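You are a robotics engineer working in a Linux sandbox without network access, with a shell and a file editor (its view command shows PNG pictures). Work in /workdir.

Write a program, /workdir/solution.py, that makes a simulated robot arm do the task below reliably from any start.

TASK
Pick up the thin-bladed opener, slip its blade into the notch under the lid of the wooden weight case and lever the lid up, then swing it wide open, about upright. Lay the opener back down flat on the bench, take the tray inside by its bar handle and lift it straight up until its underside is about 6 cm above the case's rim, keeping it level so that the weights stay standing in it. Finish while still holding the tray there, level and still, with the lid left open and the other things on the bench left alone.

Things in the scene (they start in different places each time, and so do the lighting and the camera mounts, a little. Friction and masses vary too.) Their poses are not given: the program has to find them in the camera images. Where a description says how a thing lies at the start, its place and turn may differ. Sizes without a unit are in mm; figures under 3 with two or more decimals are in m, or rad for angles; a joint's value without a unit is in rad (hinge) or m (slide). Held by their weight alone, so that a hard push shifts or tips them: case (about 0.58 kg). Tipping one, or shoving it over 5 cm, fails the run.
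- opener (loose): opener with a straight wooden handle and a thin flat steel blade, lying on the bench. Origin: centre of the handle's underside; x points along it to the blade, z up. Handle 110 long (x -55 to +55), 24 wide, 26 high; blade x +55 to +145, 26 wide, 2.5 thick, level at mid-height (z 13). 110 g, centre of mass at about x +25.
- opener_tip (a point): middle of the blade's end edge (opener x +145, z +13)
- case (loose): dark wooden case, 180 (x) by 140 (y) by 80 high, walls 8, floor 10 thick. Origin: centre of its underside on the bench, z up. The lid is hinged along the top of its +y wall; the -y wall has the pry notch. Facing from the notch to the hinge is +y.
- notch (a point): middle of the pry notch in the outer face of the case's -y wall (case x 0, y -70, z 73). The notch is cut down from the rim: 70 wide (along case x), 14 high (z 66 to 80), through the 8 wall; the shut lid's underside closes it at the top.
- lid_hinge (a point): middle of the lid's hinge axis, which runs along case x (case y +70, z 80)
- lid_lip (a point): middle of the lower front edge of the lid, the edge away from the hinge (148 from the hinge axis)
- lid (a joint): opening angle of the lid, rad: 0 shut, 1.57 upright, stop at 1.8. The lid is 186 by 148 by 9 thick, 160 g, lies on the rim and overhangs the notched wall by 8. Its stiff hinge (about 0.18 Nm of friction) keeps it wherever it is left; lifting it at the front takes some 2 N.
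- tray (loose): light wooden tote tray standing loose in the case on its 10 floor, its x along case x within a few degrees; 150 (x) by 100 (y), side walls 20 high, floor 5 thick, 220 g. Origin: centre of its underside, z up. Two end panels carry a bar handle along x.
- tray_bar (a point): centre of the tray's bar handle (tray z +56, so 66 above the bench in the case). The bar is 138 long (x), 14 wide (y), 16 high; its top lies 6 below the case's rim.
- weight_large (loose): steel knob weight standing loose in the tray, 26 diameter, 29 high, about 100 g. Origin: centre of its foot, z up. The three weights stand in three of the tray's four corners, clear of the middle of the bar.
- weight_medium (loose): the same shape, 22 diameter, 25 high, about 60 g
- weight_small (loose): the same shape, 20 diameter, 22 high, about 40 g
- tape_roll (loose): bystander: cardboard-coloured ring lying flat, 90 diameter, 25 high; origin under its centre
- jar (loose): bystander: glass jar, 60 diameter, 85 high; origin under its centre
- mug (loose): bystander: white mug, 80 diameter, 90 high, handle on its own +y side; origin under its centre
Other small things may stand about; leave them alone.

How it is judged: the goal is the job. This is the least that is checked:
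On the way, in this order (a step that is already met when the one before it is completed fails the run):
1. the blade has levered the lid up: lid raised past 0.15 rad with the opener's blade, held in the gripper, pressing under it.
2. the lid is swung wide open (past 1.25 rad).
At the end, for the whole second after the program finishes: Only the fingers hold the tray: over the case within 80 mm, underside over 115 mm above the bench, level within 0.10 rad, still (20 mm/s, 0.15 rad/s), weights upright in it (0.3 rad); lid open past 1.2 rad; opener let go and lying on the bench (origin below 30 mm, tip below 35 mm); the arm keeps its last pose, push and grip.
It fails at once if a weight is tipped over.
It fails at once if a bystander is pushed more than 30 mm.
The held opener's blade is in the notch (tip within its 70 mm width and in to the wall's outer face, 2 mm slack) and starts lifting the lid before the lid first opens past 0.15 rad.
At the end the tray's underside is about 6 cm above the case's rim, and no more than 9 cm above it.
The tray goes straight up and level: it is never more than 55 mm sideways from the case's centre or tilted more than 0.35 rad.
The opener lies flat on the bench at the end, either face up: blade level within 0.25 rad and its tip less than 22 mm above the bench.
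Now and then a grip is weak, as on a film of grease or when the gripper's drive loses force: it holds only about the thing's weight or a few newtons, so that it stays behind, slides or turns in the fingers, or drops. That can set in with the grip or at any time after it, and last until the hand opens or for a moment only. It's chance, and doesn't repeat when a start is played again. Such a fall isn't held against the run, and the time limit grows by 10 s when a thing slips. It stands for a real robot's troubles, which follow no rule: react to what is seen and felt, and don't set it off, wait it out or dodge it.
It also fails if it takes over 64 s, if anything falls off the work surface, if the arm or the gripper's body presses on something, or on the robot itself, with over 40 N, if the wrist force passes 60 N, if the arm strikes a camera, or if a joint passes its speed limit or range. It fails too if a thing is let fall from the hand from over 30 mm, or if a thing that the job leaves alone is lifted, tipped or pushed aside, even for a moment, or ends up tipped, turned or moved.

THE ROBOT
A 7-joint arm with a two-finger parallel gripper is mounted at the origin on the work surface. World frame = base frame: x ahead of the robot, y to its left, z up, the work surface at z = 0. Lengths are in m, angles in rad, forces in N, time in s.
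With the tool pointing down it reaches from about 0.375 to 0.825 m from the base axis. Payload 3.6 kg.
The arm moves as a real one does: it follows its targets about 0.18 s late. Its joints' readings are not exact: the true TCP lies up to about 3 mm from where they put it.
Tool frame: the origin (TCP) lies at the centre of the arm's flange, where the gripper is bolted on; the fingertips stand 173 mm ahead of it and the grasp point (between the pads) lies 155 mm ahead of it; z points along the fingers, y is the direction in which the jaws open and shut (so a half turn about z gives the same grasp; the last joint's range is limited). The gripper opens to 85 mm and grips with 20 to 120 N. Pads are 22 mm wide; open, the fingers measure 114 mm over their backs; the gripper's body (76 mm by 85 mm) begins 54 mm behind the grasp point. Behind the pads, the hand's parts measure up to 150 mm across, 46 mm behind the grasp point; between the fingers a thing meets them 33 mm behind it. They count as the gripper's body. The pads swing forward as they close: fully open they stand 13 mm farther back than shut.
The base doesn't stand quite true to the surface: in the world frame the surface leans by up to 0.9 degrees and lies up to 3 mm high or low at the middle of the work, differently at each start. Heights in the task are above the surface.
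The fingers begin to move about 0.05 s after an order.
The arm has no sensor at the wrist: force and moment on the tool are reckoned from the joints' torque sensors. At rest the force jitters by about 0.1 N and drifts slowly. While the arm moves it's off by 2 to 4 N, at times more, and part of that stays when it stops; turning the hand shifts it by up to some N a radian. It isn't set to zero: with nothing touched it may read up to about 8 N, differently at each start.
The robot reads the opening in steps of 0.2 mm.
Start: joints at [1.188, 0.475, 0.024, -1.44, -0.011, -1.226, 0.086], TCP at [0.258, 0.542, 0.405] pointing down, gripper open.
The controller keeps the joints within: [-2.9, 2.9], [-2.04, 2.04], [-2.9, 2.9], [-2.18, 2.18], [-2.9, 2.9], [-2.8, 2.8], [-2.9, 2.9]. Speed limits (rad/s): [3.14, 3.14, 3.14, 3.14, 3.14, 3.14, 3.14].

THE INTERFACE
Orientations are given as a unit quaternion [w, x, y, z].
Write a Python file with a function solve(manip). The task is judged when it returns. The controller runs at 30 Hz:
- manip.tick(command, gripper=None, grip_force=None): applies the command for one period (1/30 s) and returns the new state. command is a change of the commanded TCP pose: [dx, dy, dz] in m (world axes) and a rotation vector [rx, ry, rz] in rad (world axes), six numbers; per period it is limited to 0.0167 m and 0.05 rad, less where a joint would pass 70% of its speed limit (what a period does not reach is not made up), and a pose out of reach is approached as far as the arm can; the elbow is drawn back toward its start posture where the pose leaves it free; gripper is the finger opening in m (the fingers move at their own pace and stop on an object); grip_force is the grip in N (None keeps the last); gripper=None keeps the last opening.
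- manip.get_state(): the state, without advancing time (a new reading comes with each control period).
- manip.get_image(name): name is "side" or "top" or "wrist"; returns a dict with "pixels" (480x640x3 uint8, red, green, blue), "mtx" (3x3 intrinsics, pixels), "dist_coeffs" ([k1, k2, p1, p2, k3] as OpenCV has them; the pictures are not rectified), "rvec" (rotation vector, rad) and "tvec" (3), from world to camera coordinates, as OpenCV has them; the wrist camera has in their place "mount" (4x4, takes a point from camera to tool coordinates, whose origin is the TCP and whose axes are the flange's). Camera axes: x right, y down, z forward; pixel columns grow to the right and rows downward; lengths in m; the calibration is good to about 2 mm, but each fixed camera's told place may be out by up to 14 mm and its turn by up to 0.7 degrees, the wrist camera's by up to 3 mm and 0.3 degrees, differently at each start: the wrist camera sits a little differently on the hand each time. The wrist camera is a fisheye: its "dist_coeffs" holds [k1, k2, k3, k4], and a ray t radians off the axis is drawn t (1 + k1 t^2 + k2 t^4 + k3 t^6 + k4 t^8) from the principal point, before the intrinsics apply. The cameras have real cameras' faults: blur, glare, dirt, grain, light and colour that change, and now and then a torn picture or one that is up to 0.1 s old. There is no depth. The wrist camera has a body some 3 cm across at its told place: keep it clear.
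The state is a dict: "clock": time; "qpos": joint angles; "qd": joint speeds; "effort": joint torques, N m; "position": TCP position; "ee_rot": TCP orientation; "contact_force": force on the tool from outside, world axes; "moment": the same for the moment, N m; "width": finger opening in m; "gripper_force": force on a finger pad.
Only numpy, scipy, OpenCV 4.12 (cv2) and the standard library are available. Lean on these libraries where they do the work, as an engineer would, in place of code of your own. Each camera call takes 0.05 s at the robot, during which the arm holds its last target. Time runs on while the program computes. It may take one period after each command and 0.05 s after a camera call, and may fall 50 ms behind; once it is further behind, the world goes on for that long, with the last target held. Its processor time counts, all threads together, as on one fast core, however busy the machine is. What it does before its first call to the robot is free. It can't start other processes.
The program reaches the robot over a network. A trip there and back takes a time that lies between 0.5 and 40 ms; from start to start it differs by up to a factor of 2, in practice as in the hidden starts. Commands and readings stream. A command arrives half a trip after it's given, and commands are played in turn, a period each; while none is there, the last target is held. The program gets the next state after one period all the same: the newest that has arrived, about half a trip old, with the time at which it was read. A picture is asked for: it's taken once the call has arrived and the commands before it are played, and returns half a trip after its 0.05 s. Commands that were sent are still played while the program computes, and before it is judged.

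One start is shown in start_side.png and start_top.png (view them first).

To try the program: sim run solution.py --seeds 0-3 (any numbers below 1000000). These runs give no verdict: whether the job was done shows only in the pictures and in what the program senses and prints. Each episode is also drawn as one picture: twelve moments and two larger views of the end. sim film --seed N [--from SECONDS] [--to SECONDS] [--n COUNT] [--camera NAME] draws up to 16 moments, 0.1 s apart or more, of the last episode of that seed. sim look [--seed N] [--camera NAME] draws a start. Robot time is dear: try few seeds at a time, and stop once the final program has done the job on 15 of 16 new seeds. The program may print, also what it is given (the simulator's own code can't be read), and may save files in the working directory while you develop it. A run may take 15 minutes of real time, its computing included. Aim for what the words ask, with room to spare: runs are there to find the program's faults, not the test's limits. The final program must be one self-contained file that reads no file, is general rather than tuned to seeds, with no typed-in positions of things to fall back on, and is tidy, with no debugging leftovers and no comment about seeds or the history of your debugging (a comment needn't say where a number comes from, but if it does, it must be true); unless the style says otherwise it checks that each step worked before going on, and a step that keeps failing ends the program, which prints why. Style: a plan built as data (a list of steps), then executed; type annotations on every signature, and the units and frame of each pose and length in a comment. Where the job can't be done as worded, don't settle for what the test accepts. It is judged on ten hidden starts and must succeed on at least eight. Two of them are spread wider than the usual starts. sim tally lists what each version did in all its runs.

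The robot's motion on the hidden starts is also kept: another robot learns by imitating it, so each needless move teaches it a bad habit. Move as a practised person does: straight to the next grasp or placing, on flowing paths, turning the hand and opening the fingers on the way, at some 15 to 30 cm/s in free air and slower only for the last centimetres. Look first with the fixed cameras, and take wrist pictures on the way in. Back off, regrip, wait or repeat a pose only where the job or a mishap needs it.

View /workdir/start_side.png

View /workdir/start_top.png

```bash
cd /workdir; ls -la; sim --help; sim run --help; sim film --help; sim look --help; nproc; python3 -c "import sys,cv2,scipy;print(sys.version,cv2.__version__,scipy.__version__)"; pip list 2>/dev/null
```

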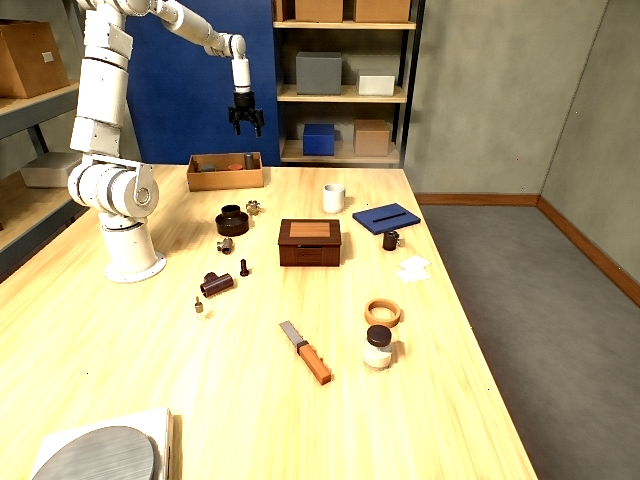

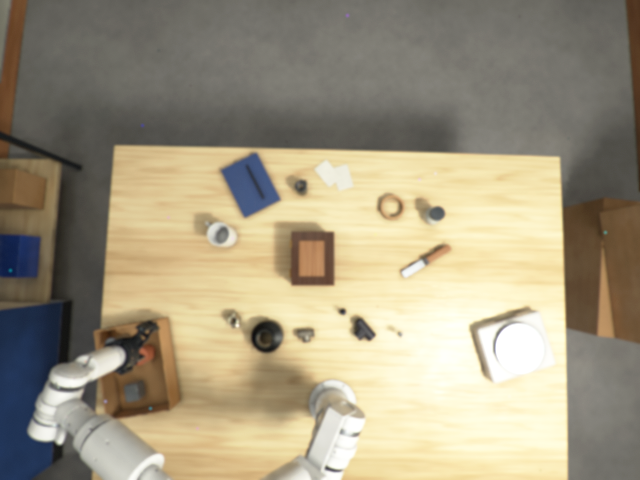

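```text
total 700
drwxr-xr-x  3 agent agent   4096 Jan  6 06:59 .
drwxr-xr-x 23 root  root    4096 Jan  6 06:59 ..
drwxr-xr-x  2 agent agent   4096 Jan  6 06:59 pics
-rw-r--r--  1 agent agent 390127 Jan  1  1970 start_side.png
-rw-r--r--  1 agent agent 308029 Jan  1  1970 start_top.png
usage: sim [-h] {run,look,film,tally} ...

positional arguments:
  {run,look,film,tally}

options:
  -h, --help            show this help message and exit
usage: sim run [-h] [--seeds SEEDS] [--film] program

positional arguments:
  program

options:
  -h, --help     show this help message and exit
  --seeds SEEDS
  --film
usage: sim film [-h] [--seed SEED] [--from START] [--to STOP] [--n N]
                [--camera CAMERA]

options:
  -h, --help       show this help message and exit
  --seed SEED
  --from START
  --to STOP
  --n N
  --camera CAMERA
usage: sim look [-h] [--seed SEED] [--camera CAMERA]

options:
  -h, --help       show this help message and exit
  --seed SEED
  --camera CAMERA
4
3.13.15 (main, Aug  5 2026, 12:25:43) [GCC 15.3.0] 4.12.0 1.16.1
```

```bash
cd /workdir; for s in 0 1 2 3; do sim look --seed $s; done; sim look --seed 0 --camera wrist; ls pics; sim tally
```

```text
picture: /workdir/pics/look_1.png
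picture: /workdir/pics/look_2.png
picture: /workdir/pics/look_3.png
picture: /workdir/pics/look_4.png
picture: /workdir/pics/look_5.png
look_1.png
look_2.png
look_3.png
look_4.png
look_5.png
no runs yet
```

View /workdir/pics/look_1.png

View /workdir/pics/look_2.png

View /workdir/pics/look_3.png

View /workdir/pics/look_5.png

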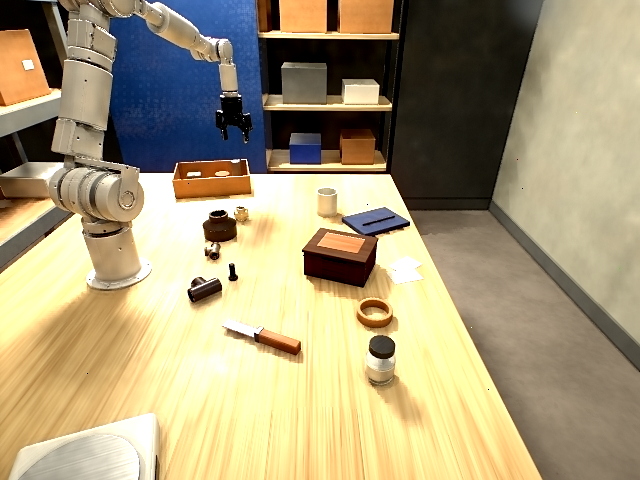

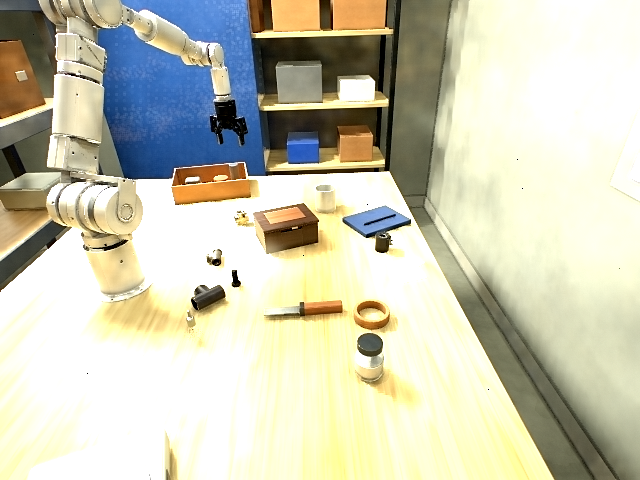

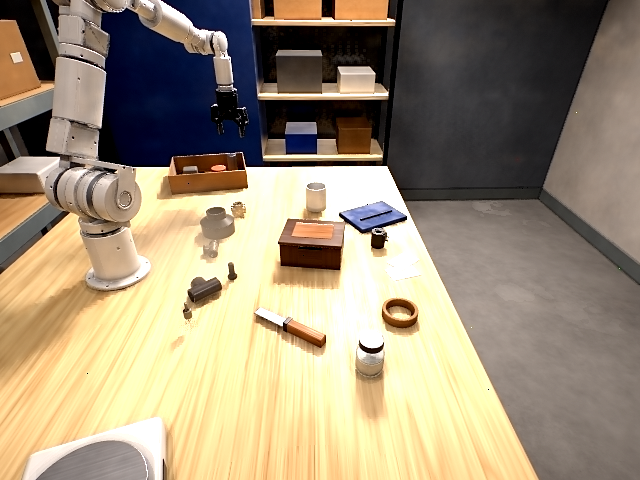

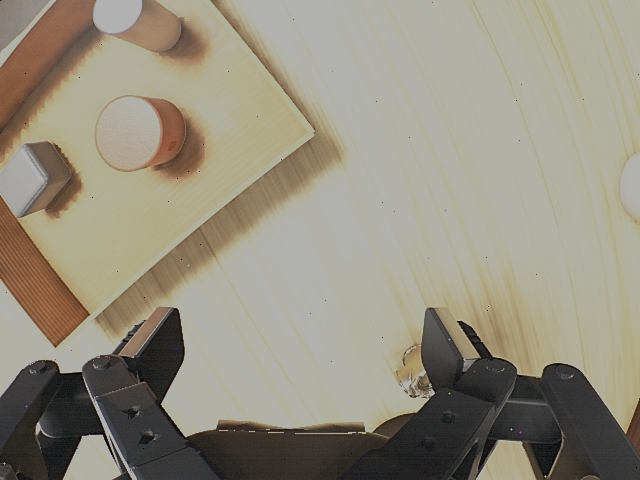

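```bash
cd /workdir; mkdir -p data; cat > probe0.py <<'E'
import pickle, time, numpy as np
def solve(manip):
    s=manip.get_state()
    d={'state':s}
    for n in ('top','side','wrist'): d[n]=manip.get_image(n)
    d['top2']=manip.get_image('top'); d['side2']=manip.get_image('side')
    name='data/s_%d.pkl'%time.time_ns()
    pickle.dump(d,open(name,'wb')); print(name)
    if True:
        np.set_printoptions(precision=4,suppress=True)
        print(np.array(d['wrist']['mount'])[:3,3])
E
time sim run probe0.py --seeds 0-11; python3 - <<'E'
import pickle,glob,numpy as np
np.set_printoptions(precision=4,suppress=True)
for f in sorted(glob.glob('/workdir/data/s_*'))[:2]:
    d=pickle.load(open(f,'rb'))
    print(d['state'])
    for n in ('top','side','wrist'): print(n,{k:v for k,v in d[n].items() if k!='pixels'})
E
```

```text
seed 0: ran (1.72 s)
  peaks (forces smoothed over 0.04 s; joint_speed as a share of its limit): {'wrist_N': 0.01, 'joint_speed': 0.0}
  printed:
    data/s_1799218852034844352.pkl
    [0.0666 0.0075 0.0325]
seed 1: ran (1.75 s)
  peaks (forces smoothed over 0.04 s; joint_speed as a share of its limit): {'wrist_N': 0.32, 'joint_speed': 0.0}
  printed:
    data/s_1799218852134437826.pkl
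    [0.0666 0.0075 0.0325]
seed 2: ran (1.72 s)
  peaks (forces smoothed over 0.04 s; joint_speed as a share of its limit): {'wrist_N': 0.02, 'joint_speed': 0.0}
  printed:
    data/s_1799218852070901450.pkl
    [0.0666 0.0075 0.0325]
seed 3: ran (1.67 s)
  peaks (forces smoothed over 0.04 s; joint_speed as a share of its limit): {'wrist_N': 0.3, 'joint_speed': 0.0}
  printed:
    data/s_1799218852343162984.pkl
    [0.0666 0.0075 0.0325]
seed 4: ran (1.75 s)
  peaks (forces smoothed over 0.04 s; joint_speed as a share of its limit): {'wrist_N': 0.32, 'joint_speed': 0.0}
  printed:
    data/s_1799218859435033141.pkl
    [0.0666 0.0075 0.0325]
seed 5: ran (1.72 s)
  peaks (forces smoothed over 0.04 s; joint_speed as a share of its limit): {'wrist_N': 0.09, 'joint_speed': 0.0}
  printed:
    data/s_1799218859430940712.pkl
    [0.0666 0.0075 0.0325]
seed 6: ran (1.74 s)
  peaks (forces smoothed over 0.04 s; joint_speed as a share of its limit): {'wrist_N': 0.36, 'joint_speed': 0.0}
  printed:
    data/s_1799218859507777007.pkl
    [0.0666 0.0075 0.0325]
seed 7: ran (1.75 s)
  peaks (forces smoothed over 0.04 s; joint_speed as a share of its limit): {'wrist_N': 0.05, 'joint_speed': 0.0}
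  printed:
    data/s_1799218859931972902.pkl
    [0.0666 0.0075 0.0325]
seed 8: ran (1.72 s)
  peaks (forces smoothed over 0.04 s; joint_speed as a share of its limit): {'wrist_N': 0.18, 'joint_speed': 0.0}
  printed:
    data/s_1799218866634586352.pkl
    [0.0666 0.0075 0.0325]
seed 9: ran (1.72 s)
  peaks (forces smoothed over 0.04 s; joint_speed as a share of its limit): {'wrist_N': 0.41, 'joint_speed': 0.0}
  printed:
    data/s_1799218867136549742.pkl
    [0.0666 0.0075 0.0325]
seed 10: ran (1.75 s)
  peaks (forces smoothed over 0.04 s; joint_speed as a share of its limit): {'wrist_N': 0.33, 'joint_speed': 0.0}
  printed:
    data/s_1799218867063717537.pkl
    [0.0666 0.0075 0.0325]
seed 11: ran (1.71 s)
  peaks (forces smoothed over 0.04 s; joint_speed as a share of its limit): {'wrist_N': 0.07, 'joint_speed': 0.0}
  printed:
    data/s_1799218867013867510.pkl
    [0.0666 0.0075 0.0325]
12 run
{'clock': 0.0, 'qpos': array([ 1.1874,  0.4755,  0.0264, -1.4404, -0.0081, -1.224 ,  0.0846]), 'qd': array([-0.0014, -0.001 , -0.0012,  0.0008,  0.0013,  0.0019,  0.0001]), 'effort': array([  0.6677, -49.8455,  -1.9583,  18.8296,  -0.8962,  -0.423 ,
        -0.087 ]), 'position': array([0.2563, 0.5429, 0.4043]), 'ee_rot': array([-0.0023,  0.8447,  0.5352, -0.0006]), 'contact_force': array([ 1.7754,  1.1245, -1.7376]), 'moment': array([ 0.1338, -0.3667, -0.1007]), 'gripper_force': 0.0, 'width': 0.08543999999999999}
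top {'mtx': array([[332.2857,   0.    , 324.6429],
       [  0.    , 332.2857, 240.9286],
       [  0.    ,   0.    ,   1.    ]]), 'dist_coeffs': array([-0.0238,  0.    ,  0.    ,  0.    ,  0.    ]), 'rvec': array([ 2.157 , -2.1859,  0.0927]), 'tvec': array([0.0246, 0.5928, 1.1677])}
side {'mtx': array([[393.3,   0. , 324.5],
       [  0. , 393.3, 246.6],
       [  0. ,   0. ,   1. ]]), 'dist_coeffs': array([0.0516, 0.    , 0.    , 0.    , 0.    ]), 'rvec': array([ 2.0825, -0.0239,  0.0167]), 'tvec': array([-0.583 ,  0.0819,  1.1479])}
wrist {'mtx': array([[419.3,   0. , 319.5],
       [  0. , 419. , 239.5],
       [  0. ,   0. ,   1. ]]), 'dist_coeffs': array([-0.012,  0.   ,  0.   ,  0.   ]), 'mount': array([[ 0.0001, -0.964 , -0.266 ,  0.0666],
       [ 1.    ,  0.0002, -0.0001,  0.0075],
       [ 0.0002, -0.266 ,  0.964 ,  0.0325],
       [ 0.    ,  0.    ,  0.    ,  1.    ]])}
{'clock': 0.0, 'qpos': array([ 1.1862,  0.4756,  0.0265, -1.4438, -0.0114, -1.224 ,  0.0842]), 'qd': array([ 0.0008, -0.    ,  0.0004, -0.0007,  0.0004, -0.0002, -0.0002]), 'effort': array([ -0.3826, -50.0719,  -2.6872,  14.2069,  -1.9541,  -0.0988,
         0.013 ]), 'position': array([0.257 , 0.5416, 0.4032]), 'ee_rot': array([-0.0001,  0.8446,  0.5354, -0.001 ]), 'contact_force': array([-0.1532,  0.311 , -1.9253]), 'moment': array([0.0645, 0.124 , 0.0118]), 'gripper_force': 0.0, 'width': 0.08543999999999999}
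top {'mtx': array([[332.2857,   0.    , 324.6429],
       [  0.    , 332.2857, 240.9286],
       [  0.    ,   0.    ,   1.    ]]), 'dist_coeffs': array([-0.0238,  0.    ,  0.    ,  0.    ,  0.    ]), 'rvec': array([ 2.1895, -2.1592,  0.1269]), 'tvec': array([0.0105, 0.5973, 1.1877])}
side {'mtx': array([[393.3,   0. , 324.5],
       [  0. , 393.3, 246.6],
       [  0. ,   0. ,   1. ]]), 'dist_coeffs': array([0.0516, 0.    , 0.    , 0.    , 0.    ]), 'rvec': array([ 2.1188, -0.0272,  0.0412]), 'tvec': array([-0.6013,  0.0748,  1.1387])}
wrist {'mtx': array([[419.3,   0. , 319.5],
       [  0. , 419. , 239.5],
       [  0. ,   0. ,   1. ]]), 'dist_coeffs': array([-0.012,  0.   ,  0.   ,  0.   ]), 'mount': array([[ 0.0001, -0.964 , -0.266 ,  0.0666],
       [ 1.    ,  0.0002, -0.0001,  0.0075],
       [ 0.0002, -0.266 ,  0.964 ,  0.0325],
       [ 0.    ,  0.    ,  0.    ,  1.    ]])}

real	0m21.429s
user	0m0.026s
sys	0m0.012s
```

```bash
cd /workdir; cat > mk.py <<'E'
import pickle,glob,numpy as np,cv2
order=[0,2,1,3,5,4,6,7,8,11,10,9]
fs=sorted(glob.glob('/workdir/data/s_*'))
import os
for f,s in zip(fs,order): os.rename(f,'data/start_%d.pkl'%s)
T=[];S=[]
for s in range(12):
    d=pickle.load(open('data/start_%d.pkl'%s,'rb'))
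    T.append(cv2.resize(d['top']['pixels'][130:390,180:520,::-1],None,fx=1.5,fy=1.5,interpolation=cv2.INTER_CUBIC))
    S.append(cv2.resize(d['side']['pixels'][160:420,140:480,::-1],None,fx=1.5,fy=1.5,interpolation=cv2.INTER_CUBIC))
    for n in('top','side'):
        R=cv2.Rodrigues(d[n]['rvec'])[0]; print(s,n,(-R.T@d[n]['tvec']).round(3),end=' ')
    print()
for n,L in(('T',T),('S',S)):
    cv2.imwrite('pics/%s.png'%n,np.vstack([np.hstack(L[i:i+4]) for i in(0,4,8)]))
E
python3 mk.py
```

View /workdir/pics/T.png

View /workdir/pics/S.png

```text
0 top [0.484 0.01  1.217] 0 side [ 0.558 -0.974  0.635] 
1 top [0.471 0.035 1.231] 1 side [ 0.566 -0.955  0.657] 
2 top [0.471 0.034 1.243] 2 side [ 0.555 -0.954  0.668] 
3 top [0.468 0.025 1.239] 3 side [ 0.528 -0.94   0.638] 
4 top [0.469 0.023 1.233] 4 side [ 0.579 -0.984  0.676] 
5 top [0.47  0.027 1.218] 5 side [ 0.537 -0.968  0.652] 
6 top [0.507 0.016 1.231] 6 side [ 0.562 -0.963  0.66 ] 
7 top [0.442 0.005 1.216] 7 side [ 0.533 -0.977  0.655] 
8 top [0.498 0.037 1.232] 8 side [ 0.574 -0.971  0.686] 
9 top [0.488 0.041 1.238] 9 side [ 0.577 -0.946  0.665] 
10 top [0.51  0.01  1.243] 10 side [ 0.582 -0.947  0.681] 
11 top [0.455 0.029 1.24 ] 11 side [ 0.564 -0.969  0.694]
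```

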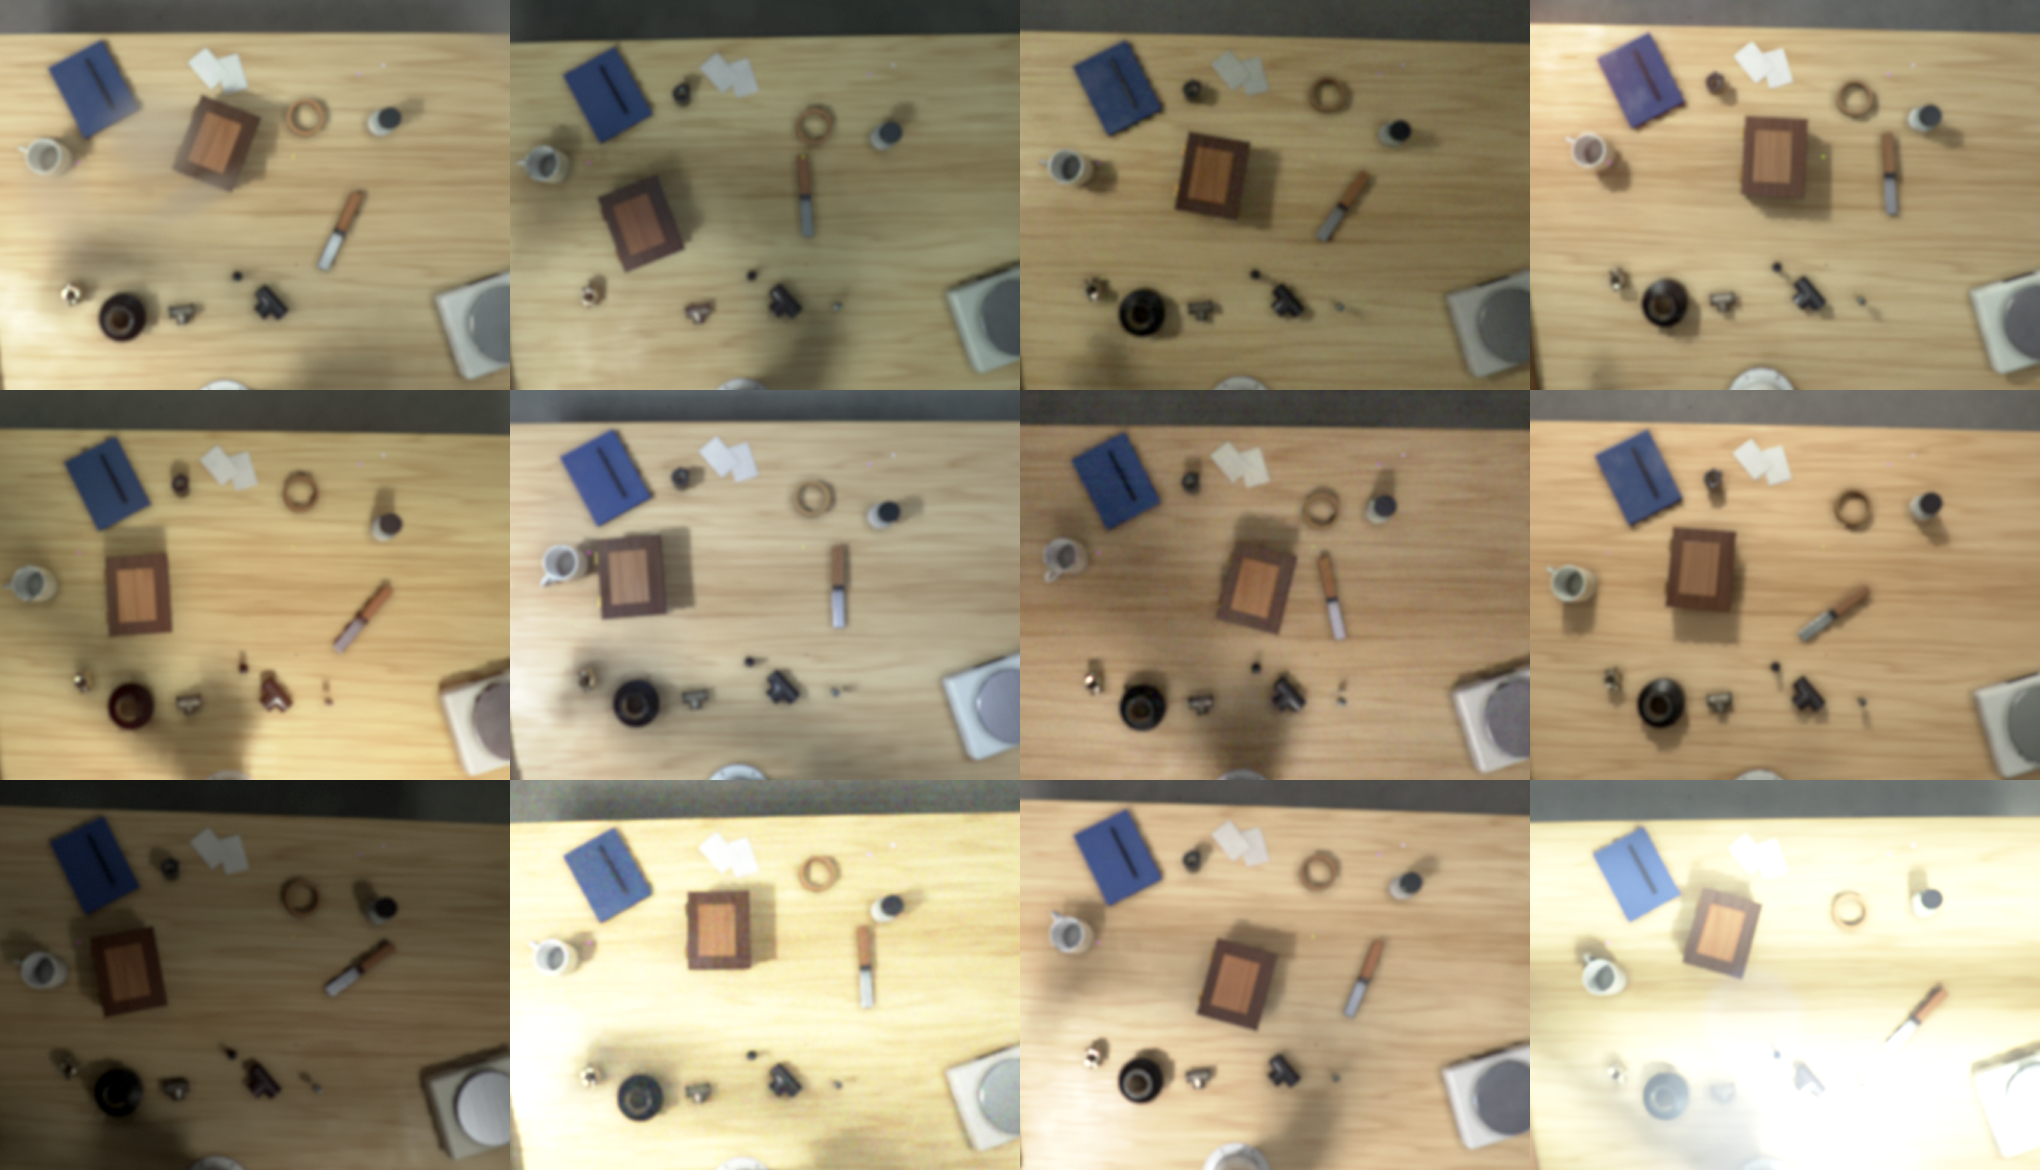

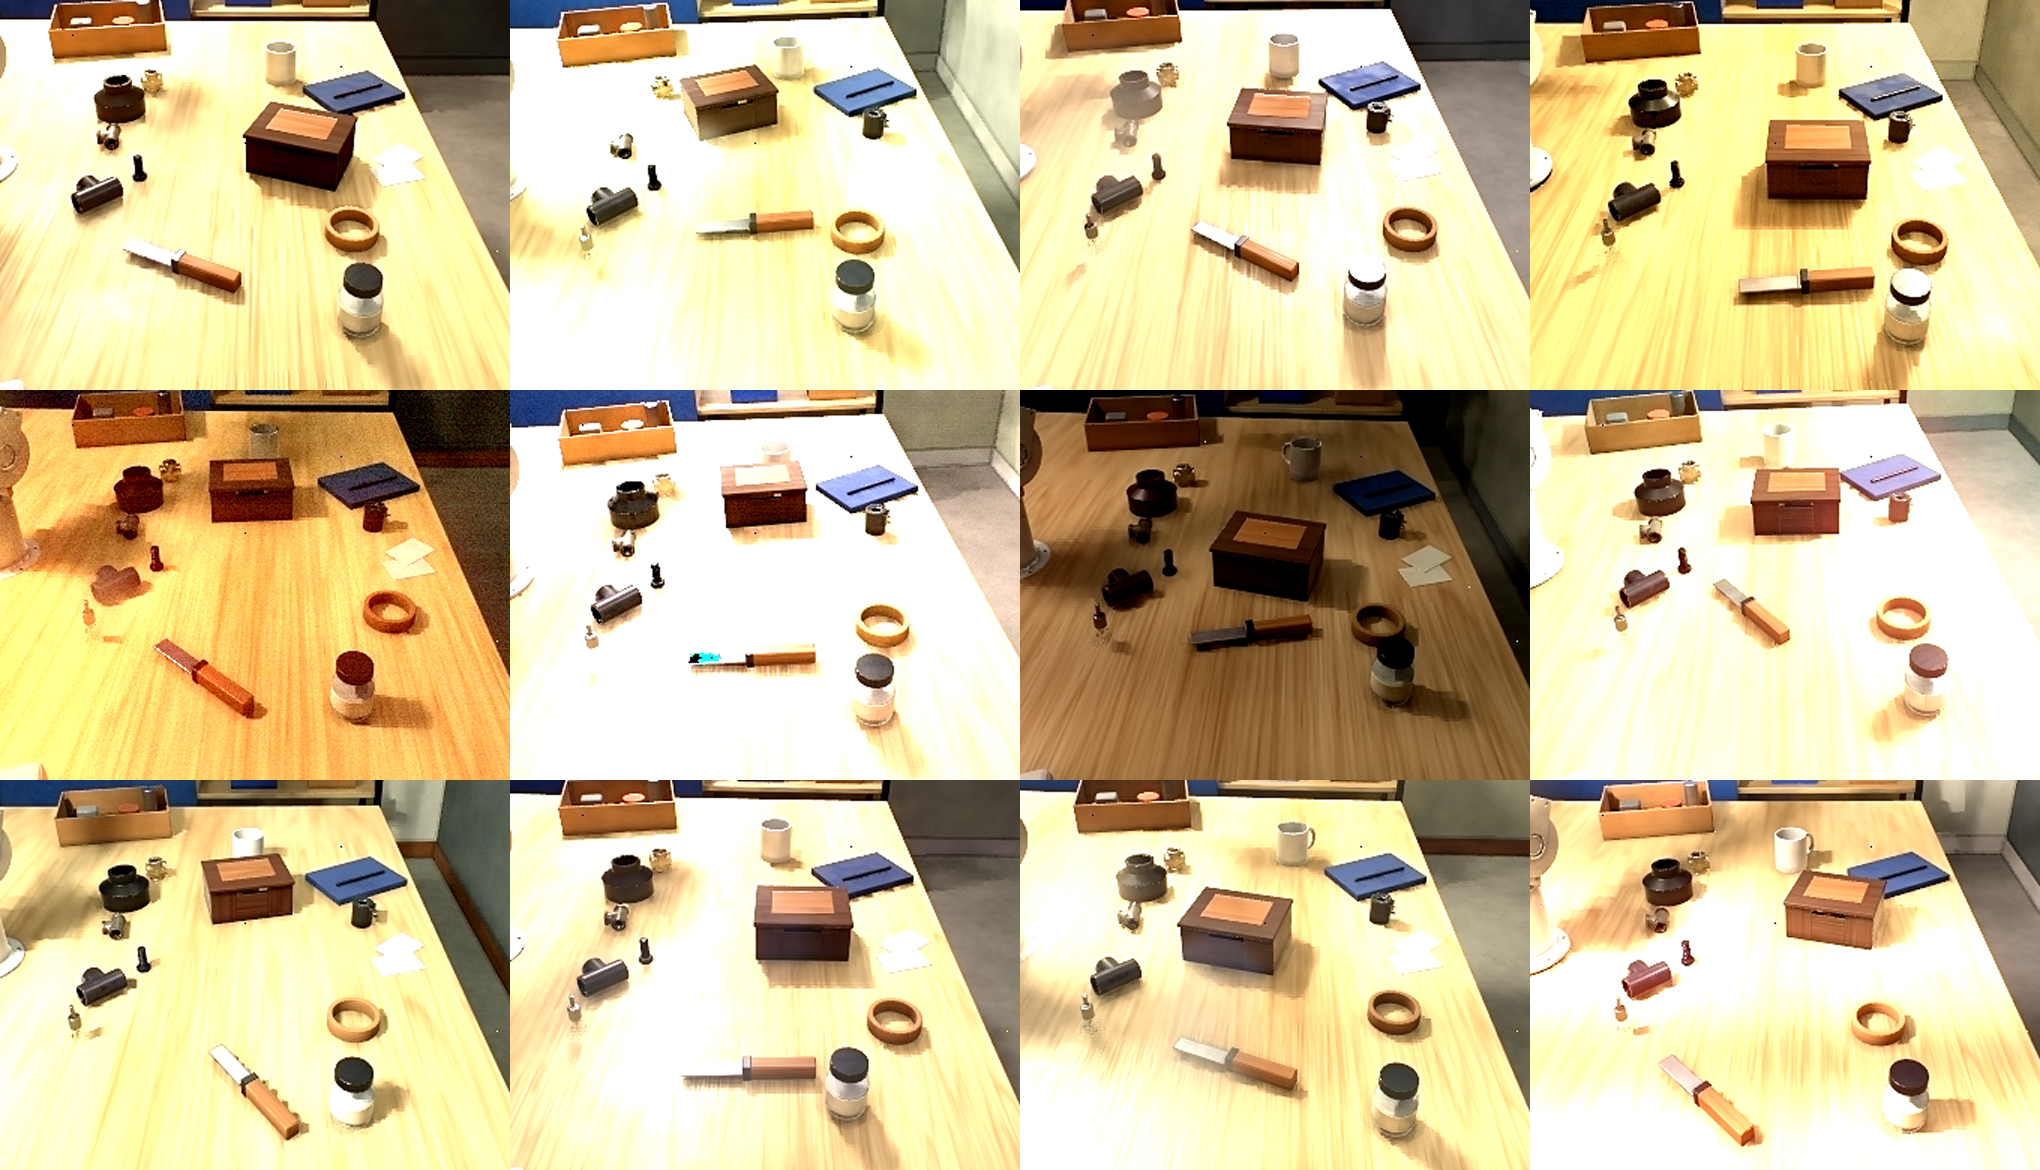

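```bash
cd /workdir; cat > probe1.py <<'E'
import pickle, time, numpy as np, cv2
from scipy.spatial.transform import Rotation as Rot
def solve(manip):
    log=[];pics=[]
    s=manip.get_state(); log.append((None,s))
    top=manip.get_image('top'); side=manip.get_image('side')
    def ground(u,v,z):
        R=cv2.Rodrigues(top['rvec'])[0]; c=-R.T@top['tvec']
        n=cv2.undistortPoints(np.array([[[u,v]]],float),top['mtx'],top['dist_coeffs'])[0,0]
        d=R.T@np.r_[n,1]; return c+d*(z-c[2])/d[2]
    case=ground(180+244/1.5,130+157/1.5,.089); op=ground(180+360/1.5,130+170/1.5,.02)
    print(case,op)
    q=s['ee_rot']; R0=Rot.from_quat(q,scalar_first=True); xa=R0.as_matrix()[:,0]
    cur=np.r_[s['position'],np.arctan2(xa[1],xa[0])]
    def snap(tag):
        a=manip.get_state(); im=manip.get_image('wrist'); b=manip.get_state()
        pics.append((tag,len(log),a,b,im))
    def go(g,T,every=0,grip=None):
        nonlocal cur
        a=cur.copy(); n=int(T*30)
        for i in range(1,n+1):
            u=i/n; p=a+(np.array(g)-a)*(10*u**3-15*u**4+6*u**5); d=p-cur; cur=p
            log.append((p,manip.tick([d[0],d[1],d[2],0,0,d[3]],gripper=grip)))
            if every and i%every==0: snap('move')
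    def rest(tag):
        go(cur,.6); snap(tag)
    go([case[0]-.02,case[1]+.25,.405,0],2.5,grip=.05)
    go([case[0]-.02,case[1]-.2,.405,0],3.2,every=8)
    go([case[0]-.02,case[1],.405,0],1.6); rest('case')
    go([op[0],op[1],.36,0.1],2.); rest('op_hi')
    go([op[0],op[1],.26,0.1],1.); rest('op_lo')
    pickle.dump((log,pics,top,side),open('data/p1.pkl','wb'))
E
sim run probe1.py --seeds 3; python3 - <<'E'
import pickle,cv2,numpy as np
log,pics,top,side=pickle.load(open('/workdir/data/p1.pkl','rb'))
for t,i,a,b,im in pics: print(t,i,round(a['clock'],3),round(b['clock'],3),round(log[i][1]['clock'],3) if i<len(log) else '',im.keys())
L=[p[4]['pixels'][:,:,::-1] for p in pics]
cv2.imwrite('/workdir/pics/a.png',np.vstack([np.hstack([L[3],L[5],L[7]]),np.hstack(L[-3:])]))
np.set_printoptions(precision=4,suppress=True,linewidth=200)
for k in range(60,len(log),3):
    p,s=log[k]; print(k,round(s['clock'],3),p[:3],(s['position']-p[:3]),s['contact_force'].round(1),s['width'])
E
```

View /workdir/pics/a.png

```text
seed 3: ran (14.73 s)
  peaks (forces smoothed over 0.04 s; joint_speed as a share of its limit): {'wrist_N': 2.52, 'joint_speed': 0.17}
  printed:
    [ 0.58579993 -0.02550385  0.089     ] [ 0.56741888 -0.3134897   0.02      ]
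seed 3 drawn, picture: /workdir/pics/film_13_3.png
1 run
move 84 2.908 2.992 3.025 dict_keys(['pixels', 'mtx', 'dist_coeffs', 'mount'])
move 92 3.258 3.342 3.375 dict_keys(['pixels', 'mtx', 'dist_coeffs', 'mount'])
move 100 3.608 3.692 3.725 dict_keys(['pixels', 'mtx', 'dist_coeffs', 'mount'])
move 108 3.958 4.042 4.075 dict_keys(['pixels', 'mtx', 'dist_coeffs', 'mount'])
move 116 4.308 4.383 4.417 dict_keys(['pixels', 'mtx', 'dist_coeffs', 'mount'])
move 124 4.65 4.725 4.758 dict_keys(['pixels', 'mtx', 'dist_coeffs', 'mount'])
move 132 4.992 5.067 5.1 dict_keys(['pixels', 'mtx', 'dist_coeffs', 'mount'])
move 140 5.333 5.408 5.442 dict_keys(['pixels', 'mtx', 'dist_coeffs', 'mount'])
move 148 5.675 5.75 5.783 dict_keys(['pixels', 'mtx', 'dist_coeffs', 'mount'])
move 156 6.017 6.092 6.125 dict_keys(['pixels', 'mtx', 'dist_coeffs', 'mount'])
move 164 6.358 6.433 6.467 dict_keys(['pixels', 'mtx', 'dist_coeffs', 'mount'])
move 172 6.7 6.775 6.808 dict_keys(['pixels', 'mtx', 'dist_coeffs', 'mount'])
case 238 8.975 9.058 9.092 dict_keys(['pixels', 'mtx', 'dist_coeffs', 'mount'])
op_hi 316 11.658 11.742 11.775 dict_keys(['pixels', 'mtx', 'dist_coeffs', 'mount'])
op_lo 364 13.342 13.425  dict_keys(['pixels', 'mtx', 'dist_coeffs', 'mount'])
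60 2.142 [0.548  0.2429 0.4048] [-0.0253  0.0208  0.0052] [ 0.6 -1.4  0.4] 0.050018
63 2.242 [0.556  0.2346 0.4049] [-0.0201  0.0149  0.0052] [0.1 0.2 0.6] 0.050018
66 2.342 [0.5614 0.229  0.4049] [-0.0146  0.0096  0.0053] [ 1.  -0.5 -0.3] 0.050018
69 2.442 [0.5644 0.2259 0.405 ] [-0.0096  0.0055  0.005 ] [ 1.3 -1.6 -1.8] 0.050018
72 2.542 [0.5656 0.2247 0.405 ] [-0.0057  0.0033  0.0043] [ 1.  -0.7  0.8] 0.050018
75 2.642 [0.5658 0.2245 0.405 ] [-0.0029  0.0015  0.004 ] [-0.  -0.3  0.3] 0.050018
78 2.742 [0.5658 0.2244 0.405 ] [-0.0014  0.0009  0.0039] [-0.2 -1.1 -1.6] 0.050018
81 2.842 [0.5658 0.2235 0.405 ] [-0.0007  0.0017  0.0034] [ 1.  -1.8  0.5] 0.050018
84 3.025 [0.5658 0.2213 0.405 ] [0.0007 0.0034 0.0026] [ 2.1 -1.5 -1.1] 0.050018
87 3.125 [0.5658 0.2173 0.405 ] [0.0006 0.0062 0.0028] [ 1.8 -1.5 -0.2] 0.050018
90 3.225 [0.5658 0.2111 0.405 ] [0.0001 0.0102 0.0031] [ 1.8 -2.3 -0. ] 0.050018
93 3.408 [0.5658 0.2026 0.405 ] [-0.0007  0.0115  0.0037] [ 0.2 -1.6 -0.1] 0.050018
96 3.508 [0.5658 0.1915 0.405 ] [-0.0006  0.0177  0.0038] [ 2.3 -1.2 -0.2] 0.050018
99 3.608 [0.5658 0.1779 0.405 ] [-0.001   0.0249  0.0038] [ 0.7  0.6 -1. ] 0.050018
102 3.792 [0.5658 0.1619 0.405 ] [0.     0.0203 0.004 ] [ 0.9 -0.6 -0.1] 0.050018
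105 3.892 [0.5658 0.1435 0.405 ] [0.0006 0.0272 0.0039] [1.7 0.4 0.9] 0.050018
108 4.075 [0.5658 0.123  0.405 ] [-0.0008  0.0256  0.0039] [-0.9 -1.   1.9] 0.050018
111 4.175 [0.5658 0.1007 0.405 ] [0.0005 0.031  0.0039] [ 2.9 -1.3  0.4] 0.050018
114 4.275 [0.5658 0.0768 0.405 ] [-0.0001  0.0426  0.0037] [ 1.5 -0.7 -1.6] 0.050018
117 4.45 [0.5658 0.0517 0.405 ] [-0.0001  0.0335  0.0039] [ 0.  -0.3  1. ] 0.050018
120 4.55 [0.5658 0.0258 0.405 ] [-0.0001  0.0415  0.0039] [ 1.8 -1.   0.2] 0.050018
123 4.65 [ 0.5658 -0.0005  0.405 ] [-0.0002  0.0537  0.0038] [-0.6  3.8 -1.2] 0.050018
126 4.825 [ 0.5658 -0.0268  0.405 ] [0.     0.0364 0.0039] [ 0.2 -0.6  0.4] 0.050018
129 4.925 [ 0.5658 -0.0527  0.405 ] [-0.0004  0.0472  0.004 ] [ 1.4 -1.6 -1.1] 0.050018
132 5.1 [ 0.5658 -0.0778  0.405 ] [-0.0016  0.0334  0.0042] [ 1.3 -1.2 -0.4] 0.050018
135 5.2 [ 0.5658 -0.1017  0.405 ] [-0.0031  0.0354  0.0056] [-0.1 -1.7  0.4] 0.050018
138 5.3 [ 0.5658 -0.124   0.405 ] [-0.0016  0.0462  0.0053] [1.4 0.3 0.9] 0.050018
141 5.475 [ 0.5658 -0.1445  0.405 ] [-0.0019  0.0288  0.0052] [ 1.4 -0.6 -0.3] 0.050018
144 5.575 [ 0.5658 -0.1629  0.405 ] [-0.0025  0.0318  0.0052] [2.4 3.7 0.2] 0.050018
147 5.675 [ 0.5658 -0.1789  0.405 ] [-0.0002  0.0381  0.0046] [2.9 2.  2.1] 0.050018
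150 5.85 [ 0.5658 -0.1925  0.405 ] [-0.001   0.0213  0.0043] [ 0.7 -1.  -1.2] 0.050018
153 5.95 [ 0.5658 -0.2036  0.405 ] [-0.0009  0.0218  0.0042] [ 2.5 -1.2 -1.1] 0.050018
156 6.125 [ 0.5658 -0.2121  0.405 ] [0.001  0.0158 0.0039] [ 0.5  0.7 -0.2] 0.050018
159 6.225 [ 0.5658 -0.2183  0.405 ] [-0.0003  0.0119  0.0038] [ 0.  -1.4  0.1] 0.050018
162 6.325 [ 0.5658 -0.2223  0.405 ] [-0.0014  0.0072  0.0038] [ 1.  -0.3  0.1] 0.050018
165 6.5 [ 0.5658 -0.2245  0.405 ] [-0.001   0.0026  0.0038] [1.  0.1 0.7] 0.050018
168 6.6 [ 0.5658 -0.2254  0.405 ] [-0.0007  0.0021  0.0038] [1.3 1.  1.9] 0.050018
171 6.7 [ 0.5658 -0.2255  0.405 ] [-0.0004  0.0015  0.0038] [1.  0.6 2.3] 0.050018
174 6.875 [ 0.5658 -0.2251  0.405 ] [0.0002 0.0008 0.0036] [0.  0.2 1.3] 0.050018
177 6.975 [ 0.5658 -0.2223  0.405 ] [ 0.0006 -0.0015  0.0034] [-0.4 -0.3  1.1] 0.050018
180 7.075 [ 0.5658 -0.2158  0.405 ] [ 0.0013 -0.0071  0.0032] [-0.4 -2.   1.6] 0.050018
183 7.175 [ 0.5658 -0.2048  0.405 ] [ 0.0009 -0.0162  0.0026] [ 1.4 -1.6  0. ] 0.050018
186 7.275 [ 0.5658 -0.1895  0.405 ] [-0.0008 -0.0278  0.0028] [ 0.1 -3.6 -0.2] 0.050018
189 7.375 [ 0.5658 -0.1705  0.405 ] [-0.0007 -0.0346  0.0032] [ 0.5 -2.1  0.5] 0.050018
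192 7.475 [ 0.5658 -0.1487  0.405 ] [-0.0004 -0.04    0.0036] [ 2.4 -2.8 -1.1] 0.050018
195 7.575 [ 0.5658 -0.1255  0.405 ] [-0.0001 -0.0437  0.0038] [ 1.9 -3.4  0.3] 0.050018
198 7.675 [ 0.5658 -0.1023  0.405 ] [ 0.0001 -0.0453  0.0039] [ 1.8 -0.9  1.8] 0.050018
201 7.775 [ 0.5658 -0.0805  0.405 ] [ 0.0002 -0.0444  0.004 ] [ 0.4 -0.5 -1.4] 0.050018
204 7.875 [ 0.5658 -0.0615  0.405 ] [ 0.0003 -0.0402  0.0041] [ 1.3 -1.6 -1.1] 0.050018
207 7.975 [ 0.5658 -0.0462  0.405 ] [ 0.0006 -0.032   0.0041] [ 1.1 -0.6 -1.3] 0.050018
210 8.075 [ 0.5658 -0.0353  0.405 ] [ 0.0006 -0.0228  0.0041] [ 0.7 -1.3 -1.1] 0.050018
213 8.175 [ 0.5658 -0.0287  0.405 ] [ 0.0003 -0.0149  0.0041] [ 1.7 -2.3 -1. ] 0.050018
216 8.275 [ 0.5658 -0.0259  0.405 ] [ 0.     -0.0082  0.004 ] [1.  0.  0.1] 0.050018
219 8.375 [ 0.5658 -0.0255  0.405 ] [-0.0002 -0.0033  0.0039] [ 1.9 -1.1 -1. ] 0.050018
222 8.475 [ 0.5658 -0.0255  0.405 ] [-0.0003 -0.001   0.0039] [-0.1 -1.2 -0.8] 0.050018
225 8.575 [ 0.5658 -0.0255  0.405 ] [-0.0004 -0.0004  0.0038] [ 0.9 -0.8 -1.9] 0.050018
228 8.675 [ 0.5658 -0.0255  0.405 ] [-0.0004 -0.      0.0038] [ 0.7 -0.3 -1.6] 0.050018
231 8.775 [ 0.5658 -0.0255  0.405 ] [-0.0004  0.0003  0.0038] [ 0.5  0.4 -1.4] 0.050018
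234 8.875 [ 0.5658 -0.0255  0.405 ] [-0.0004  0.0007  0.0038] [ 0.4 -0.1 -1.1] 0.050018
237 8.975 [ 0.5658 -0.0255  0.405 ] [-0.0004  0.0009  0.0038] [ 0.8  0.5 -0.9] 0.050018
240 9.158 [ 0.5658 -0.0258  0.4049] [-0.0004  0.0009  0.0039] [ 0.4  0.3 -1. ] 0.050018
243 9.258 [ 0.5658 -0.028   0.4046] [-0.0004  0.0028  0.0042] [-0.   0.1 -0.2] 0.050018
246 9.358 [ 0.5658 -0.0332  0.4038] [-0.0004  0.0071  0.0049] [-0.5  0.5 -1.1] 0.050018
249 9.458 [ 0.5659 -0.0422  0.4024] [-0.0005  0.0133  0.0063] [ 0.2 -0.1 -0.6] 0.050018
252 9.558 [ 0.566  -0.0553  0.4003] [-0.0007  0.0209  0.0083] [ 2.1 -1.2  0.1] 0.050018
255 9.658 [ 0.5661 -0.0725  0.3977] [-0.001   0.0292  0.0106] [1.7 0.5 0.9] 0.050018
258 9.758 [ 0.5662 -0.0932  0.3944] [-0.0011  0.0366  0.0111] [ 0.6 -0.5  1.2] 0.050018
261 9.858 [ 0.5663 -0.1169  0.3907] [-0.0018  0.043   0.011 ] [ 0.4 -0.4 -0.5] 0.050018
264 9.958 [ 0.5665 -0.1427  0.3867] [-0.0021  0.0484  0.0112] [-0.5  0.1 -0.1] 0.050018
267 10.058 [ 0.5666 -0.1695  0.3825] [-0.002   0.052   0.0117] [ 0.7 -0.3 -1.6] 0.050018
270 10.158 [ 0.5668 -0.1963  0.3783] [-0.0019  0.0535  0.012 ] [ 3.2 -0.9  1.2] 0.050018
273 10.258 [ 0.5669 -0.2221  0.3743] [-0.002   0.0527  0.012 ] [ 1.3 -2.1 -0.7] 0.050018
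276 10.358 [ 0.567  -0.2458  0.3706] [-0.0023  0.0494  0.0117] [ 1.3 -1.9 -0.9] 0.050018
279 10.458 [ 0.5672 -0.2665  0.3673] [-0.0023  0.0446  0.0109] [-0.9 -2.   0.6] 0.050018
282 10.558 [ 0.5673 -0.2837  0.3647] [-0.0026  0.038   0.0099] [ 0.4 -0.2 -0.8] 0.050018
285 10.658 [ 0.5673 -0.2968  0.3626] [-0.0036  0.0291  0.0087] [ 3.1 -0.3 -0.1] 0.050018
288 10.758 [ 0.5674 -0.3058  0.3612] [-0.0048  0.019   0.0076] [-0.6 -1.2 -0.3] 0.050018
291 10.858 [ 0.5674 -0.311   0.3604] [-0.0033  0.0131  0.0064] [ 2.5 -0.3  1.2] 0.050018
294 10.958 [ 0.5674 -0.3132  0.3601] [-0.0022  0.0075  0.0053] [ 0.7  0.2 -1.4] 0.050018
297 11.058 [ 0.5674 -0.3135  0.36  ] [-0.0013  0.0035  0.0044] [ 0.6 -1.1  1. ] 0.050018
300 11.158 [ 0.5674 -0.3135  0.36  ] [-0.0007  0.0016  0.004 ] [ 1.5 -0.9 -0.3] 0.050018
303 11.258 [ 0.5674 -0.3135  0.36  ] [-0.0004  0.001   0.0039] [ 0.7 -0.8 -0.6] 0.050018
306 11.358 [ 0.5674 -0.3135  0.36  ] [0.     0.0013 0.0039] [ 0.4 -0.5 -0.9] 0.050018
309 11.458 [ 0.5674 -0.3135  0.36  ] [0.0007 0.0023 0.0039] [ 0.4 -0.4 -1.6] 0.050018
312 11.558 [ 0.5674 -0.3135  0.36  ] [0.0018 0.004  0.0038] [ 0.4 -1.1 -0.9] 0.050018
315 11.658 [ 0.5674 -0.3135  0.36  ] [0.0014 0.0031 0.0038] [ 0.3 -0.7 -0.3] 0.050018
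318 11.842 [ 0.5674 -0.3135  0.3591] [0.0004 0.0008 0.0046] [ 0.4 -0.9 -1.2] 0.050018
321 11.942 [ 0.5674 -0.3135  0.3542] [0.0002 0.0003 0.0095] [ 1.3  0.3 -1.1] 0.050018
324 12.042 [ 0.5674 -0.3135  0.3437] [ 0.0003 -0.0002  0.0195] [0.1 0.  0.4] 0.050018
327 12.142 [ 0.5674 -0.3135  0.3283] [ 0.0001 -0.0002  0.029 ] [ 1.1  0.5 -0.4] 0.050018
330 12.242 [ 0.5674 -0.3135  0.31  ] [-0.     -0.0001  0.0359] [ 1.7 -1.7 -0.1] 0.050018
333 12.342 [ 0.5674 -0.3135  0.2917] [ 0.     -0.      0.0388] [ 0.3 -0.3  1.7] 0.050018
336 12.442 [ 0.5674 -0.3135  0.2763] [0.0001 0.     0.0369] [ 0.5  0.7 -0.3] 0.050018
339 12.542 [ 0.5674 -0.3135  0.2658] [0.0001 0.0001 0.0304] [ 1.3 -0.4 -0.9] 0.050018
342 12.642 [ 0.5674 -0.3135  0.2609] [0.0001 0.0002 0.0209] [ 1.4 -2.4 -0.5] 0.050018
345 12.742 [ 0.5674 -0.3135  0.26  ] [-0.0003 -0.0001  0.0119] [ 0.3 -0.6 -0.9] 0.050018
348 12.842 [ 0.5674 -0.3135  0.26  ] [-0.0004 -0.0002  0.0069] [0.5 0.8 1.4] 0.050018
351 12.942 [ 0.5674 -0.3135  0.26  ] [-0.0005 -0.0002  0.0051] [ 1.6 -0.3 -1. ] 0.050018
354 13.042 [ 0.5674 -0.3135  0.26  ] [-0.0005 -0.0002  0.0045] [ 1.  -0.1 -1.3] 0.050018
357 13.142 [ 0.5674 -0.3135  0.26  ] [-0.0006 -0.0003  0.0043] [ 0.7  0.1 -1.1] 0.050018
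360 13.242 [ 0.5674 -0.3135  0.26  ] [-0.0007 -0.0003  0.0042] [ 0.9 -0.3 -1. ] 0.050018
363 13.342 [ 0.5674 -0.3135  0.26  ] [-0.0006 -0.0001  0.0041] [ 0.4 -0.1 -1.6] 0.050018
```

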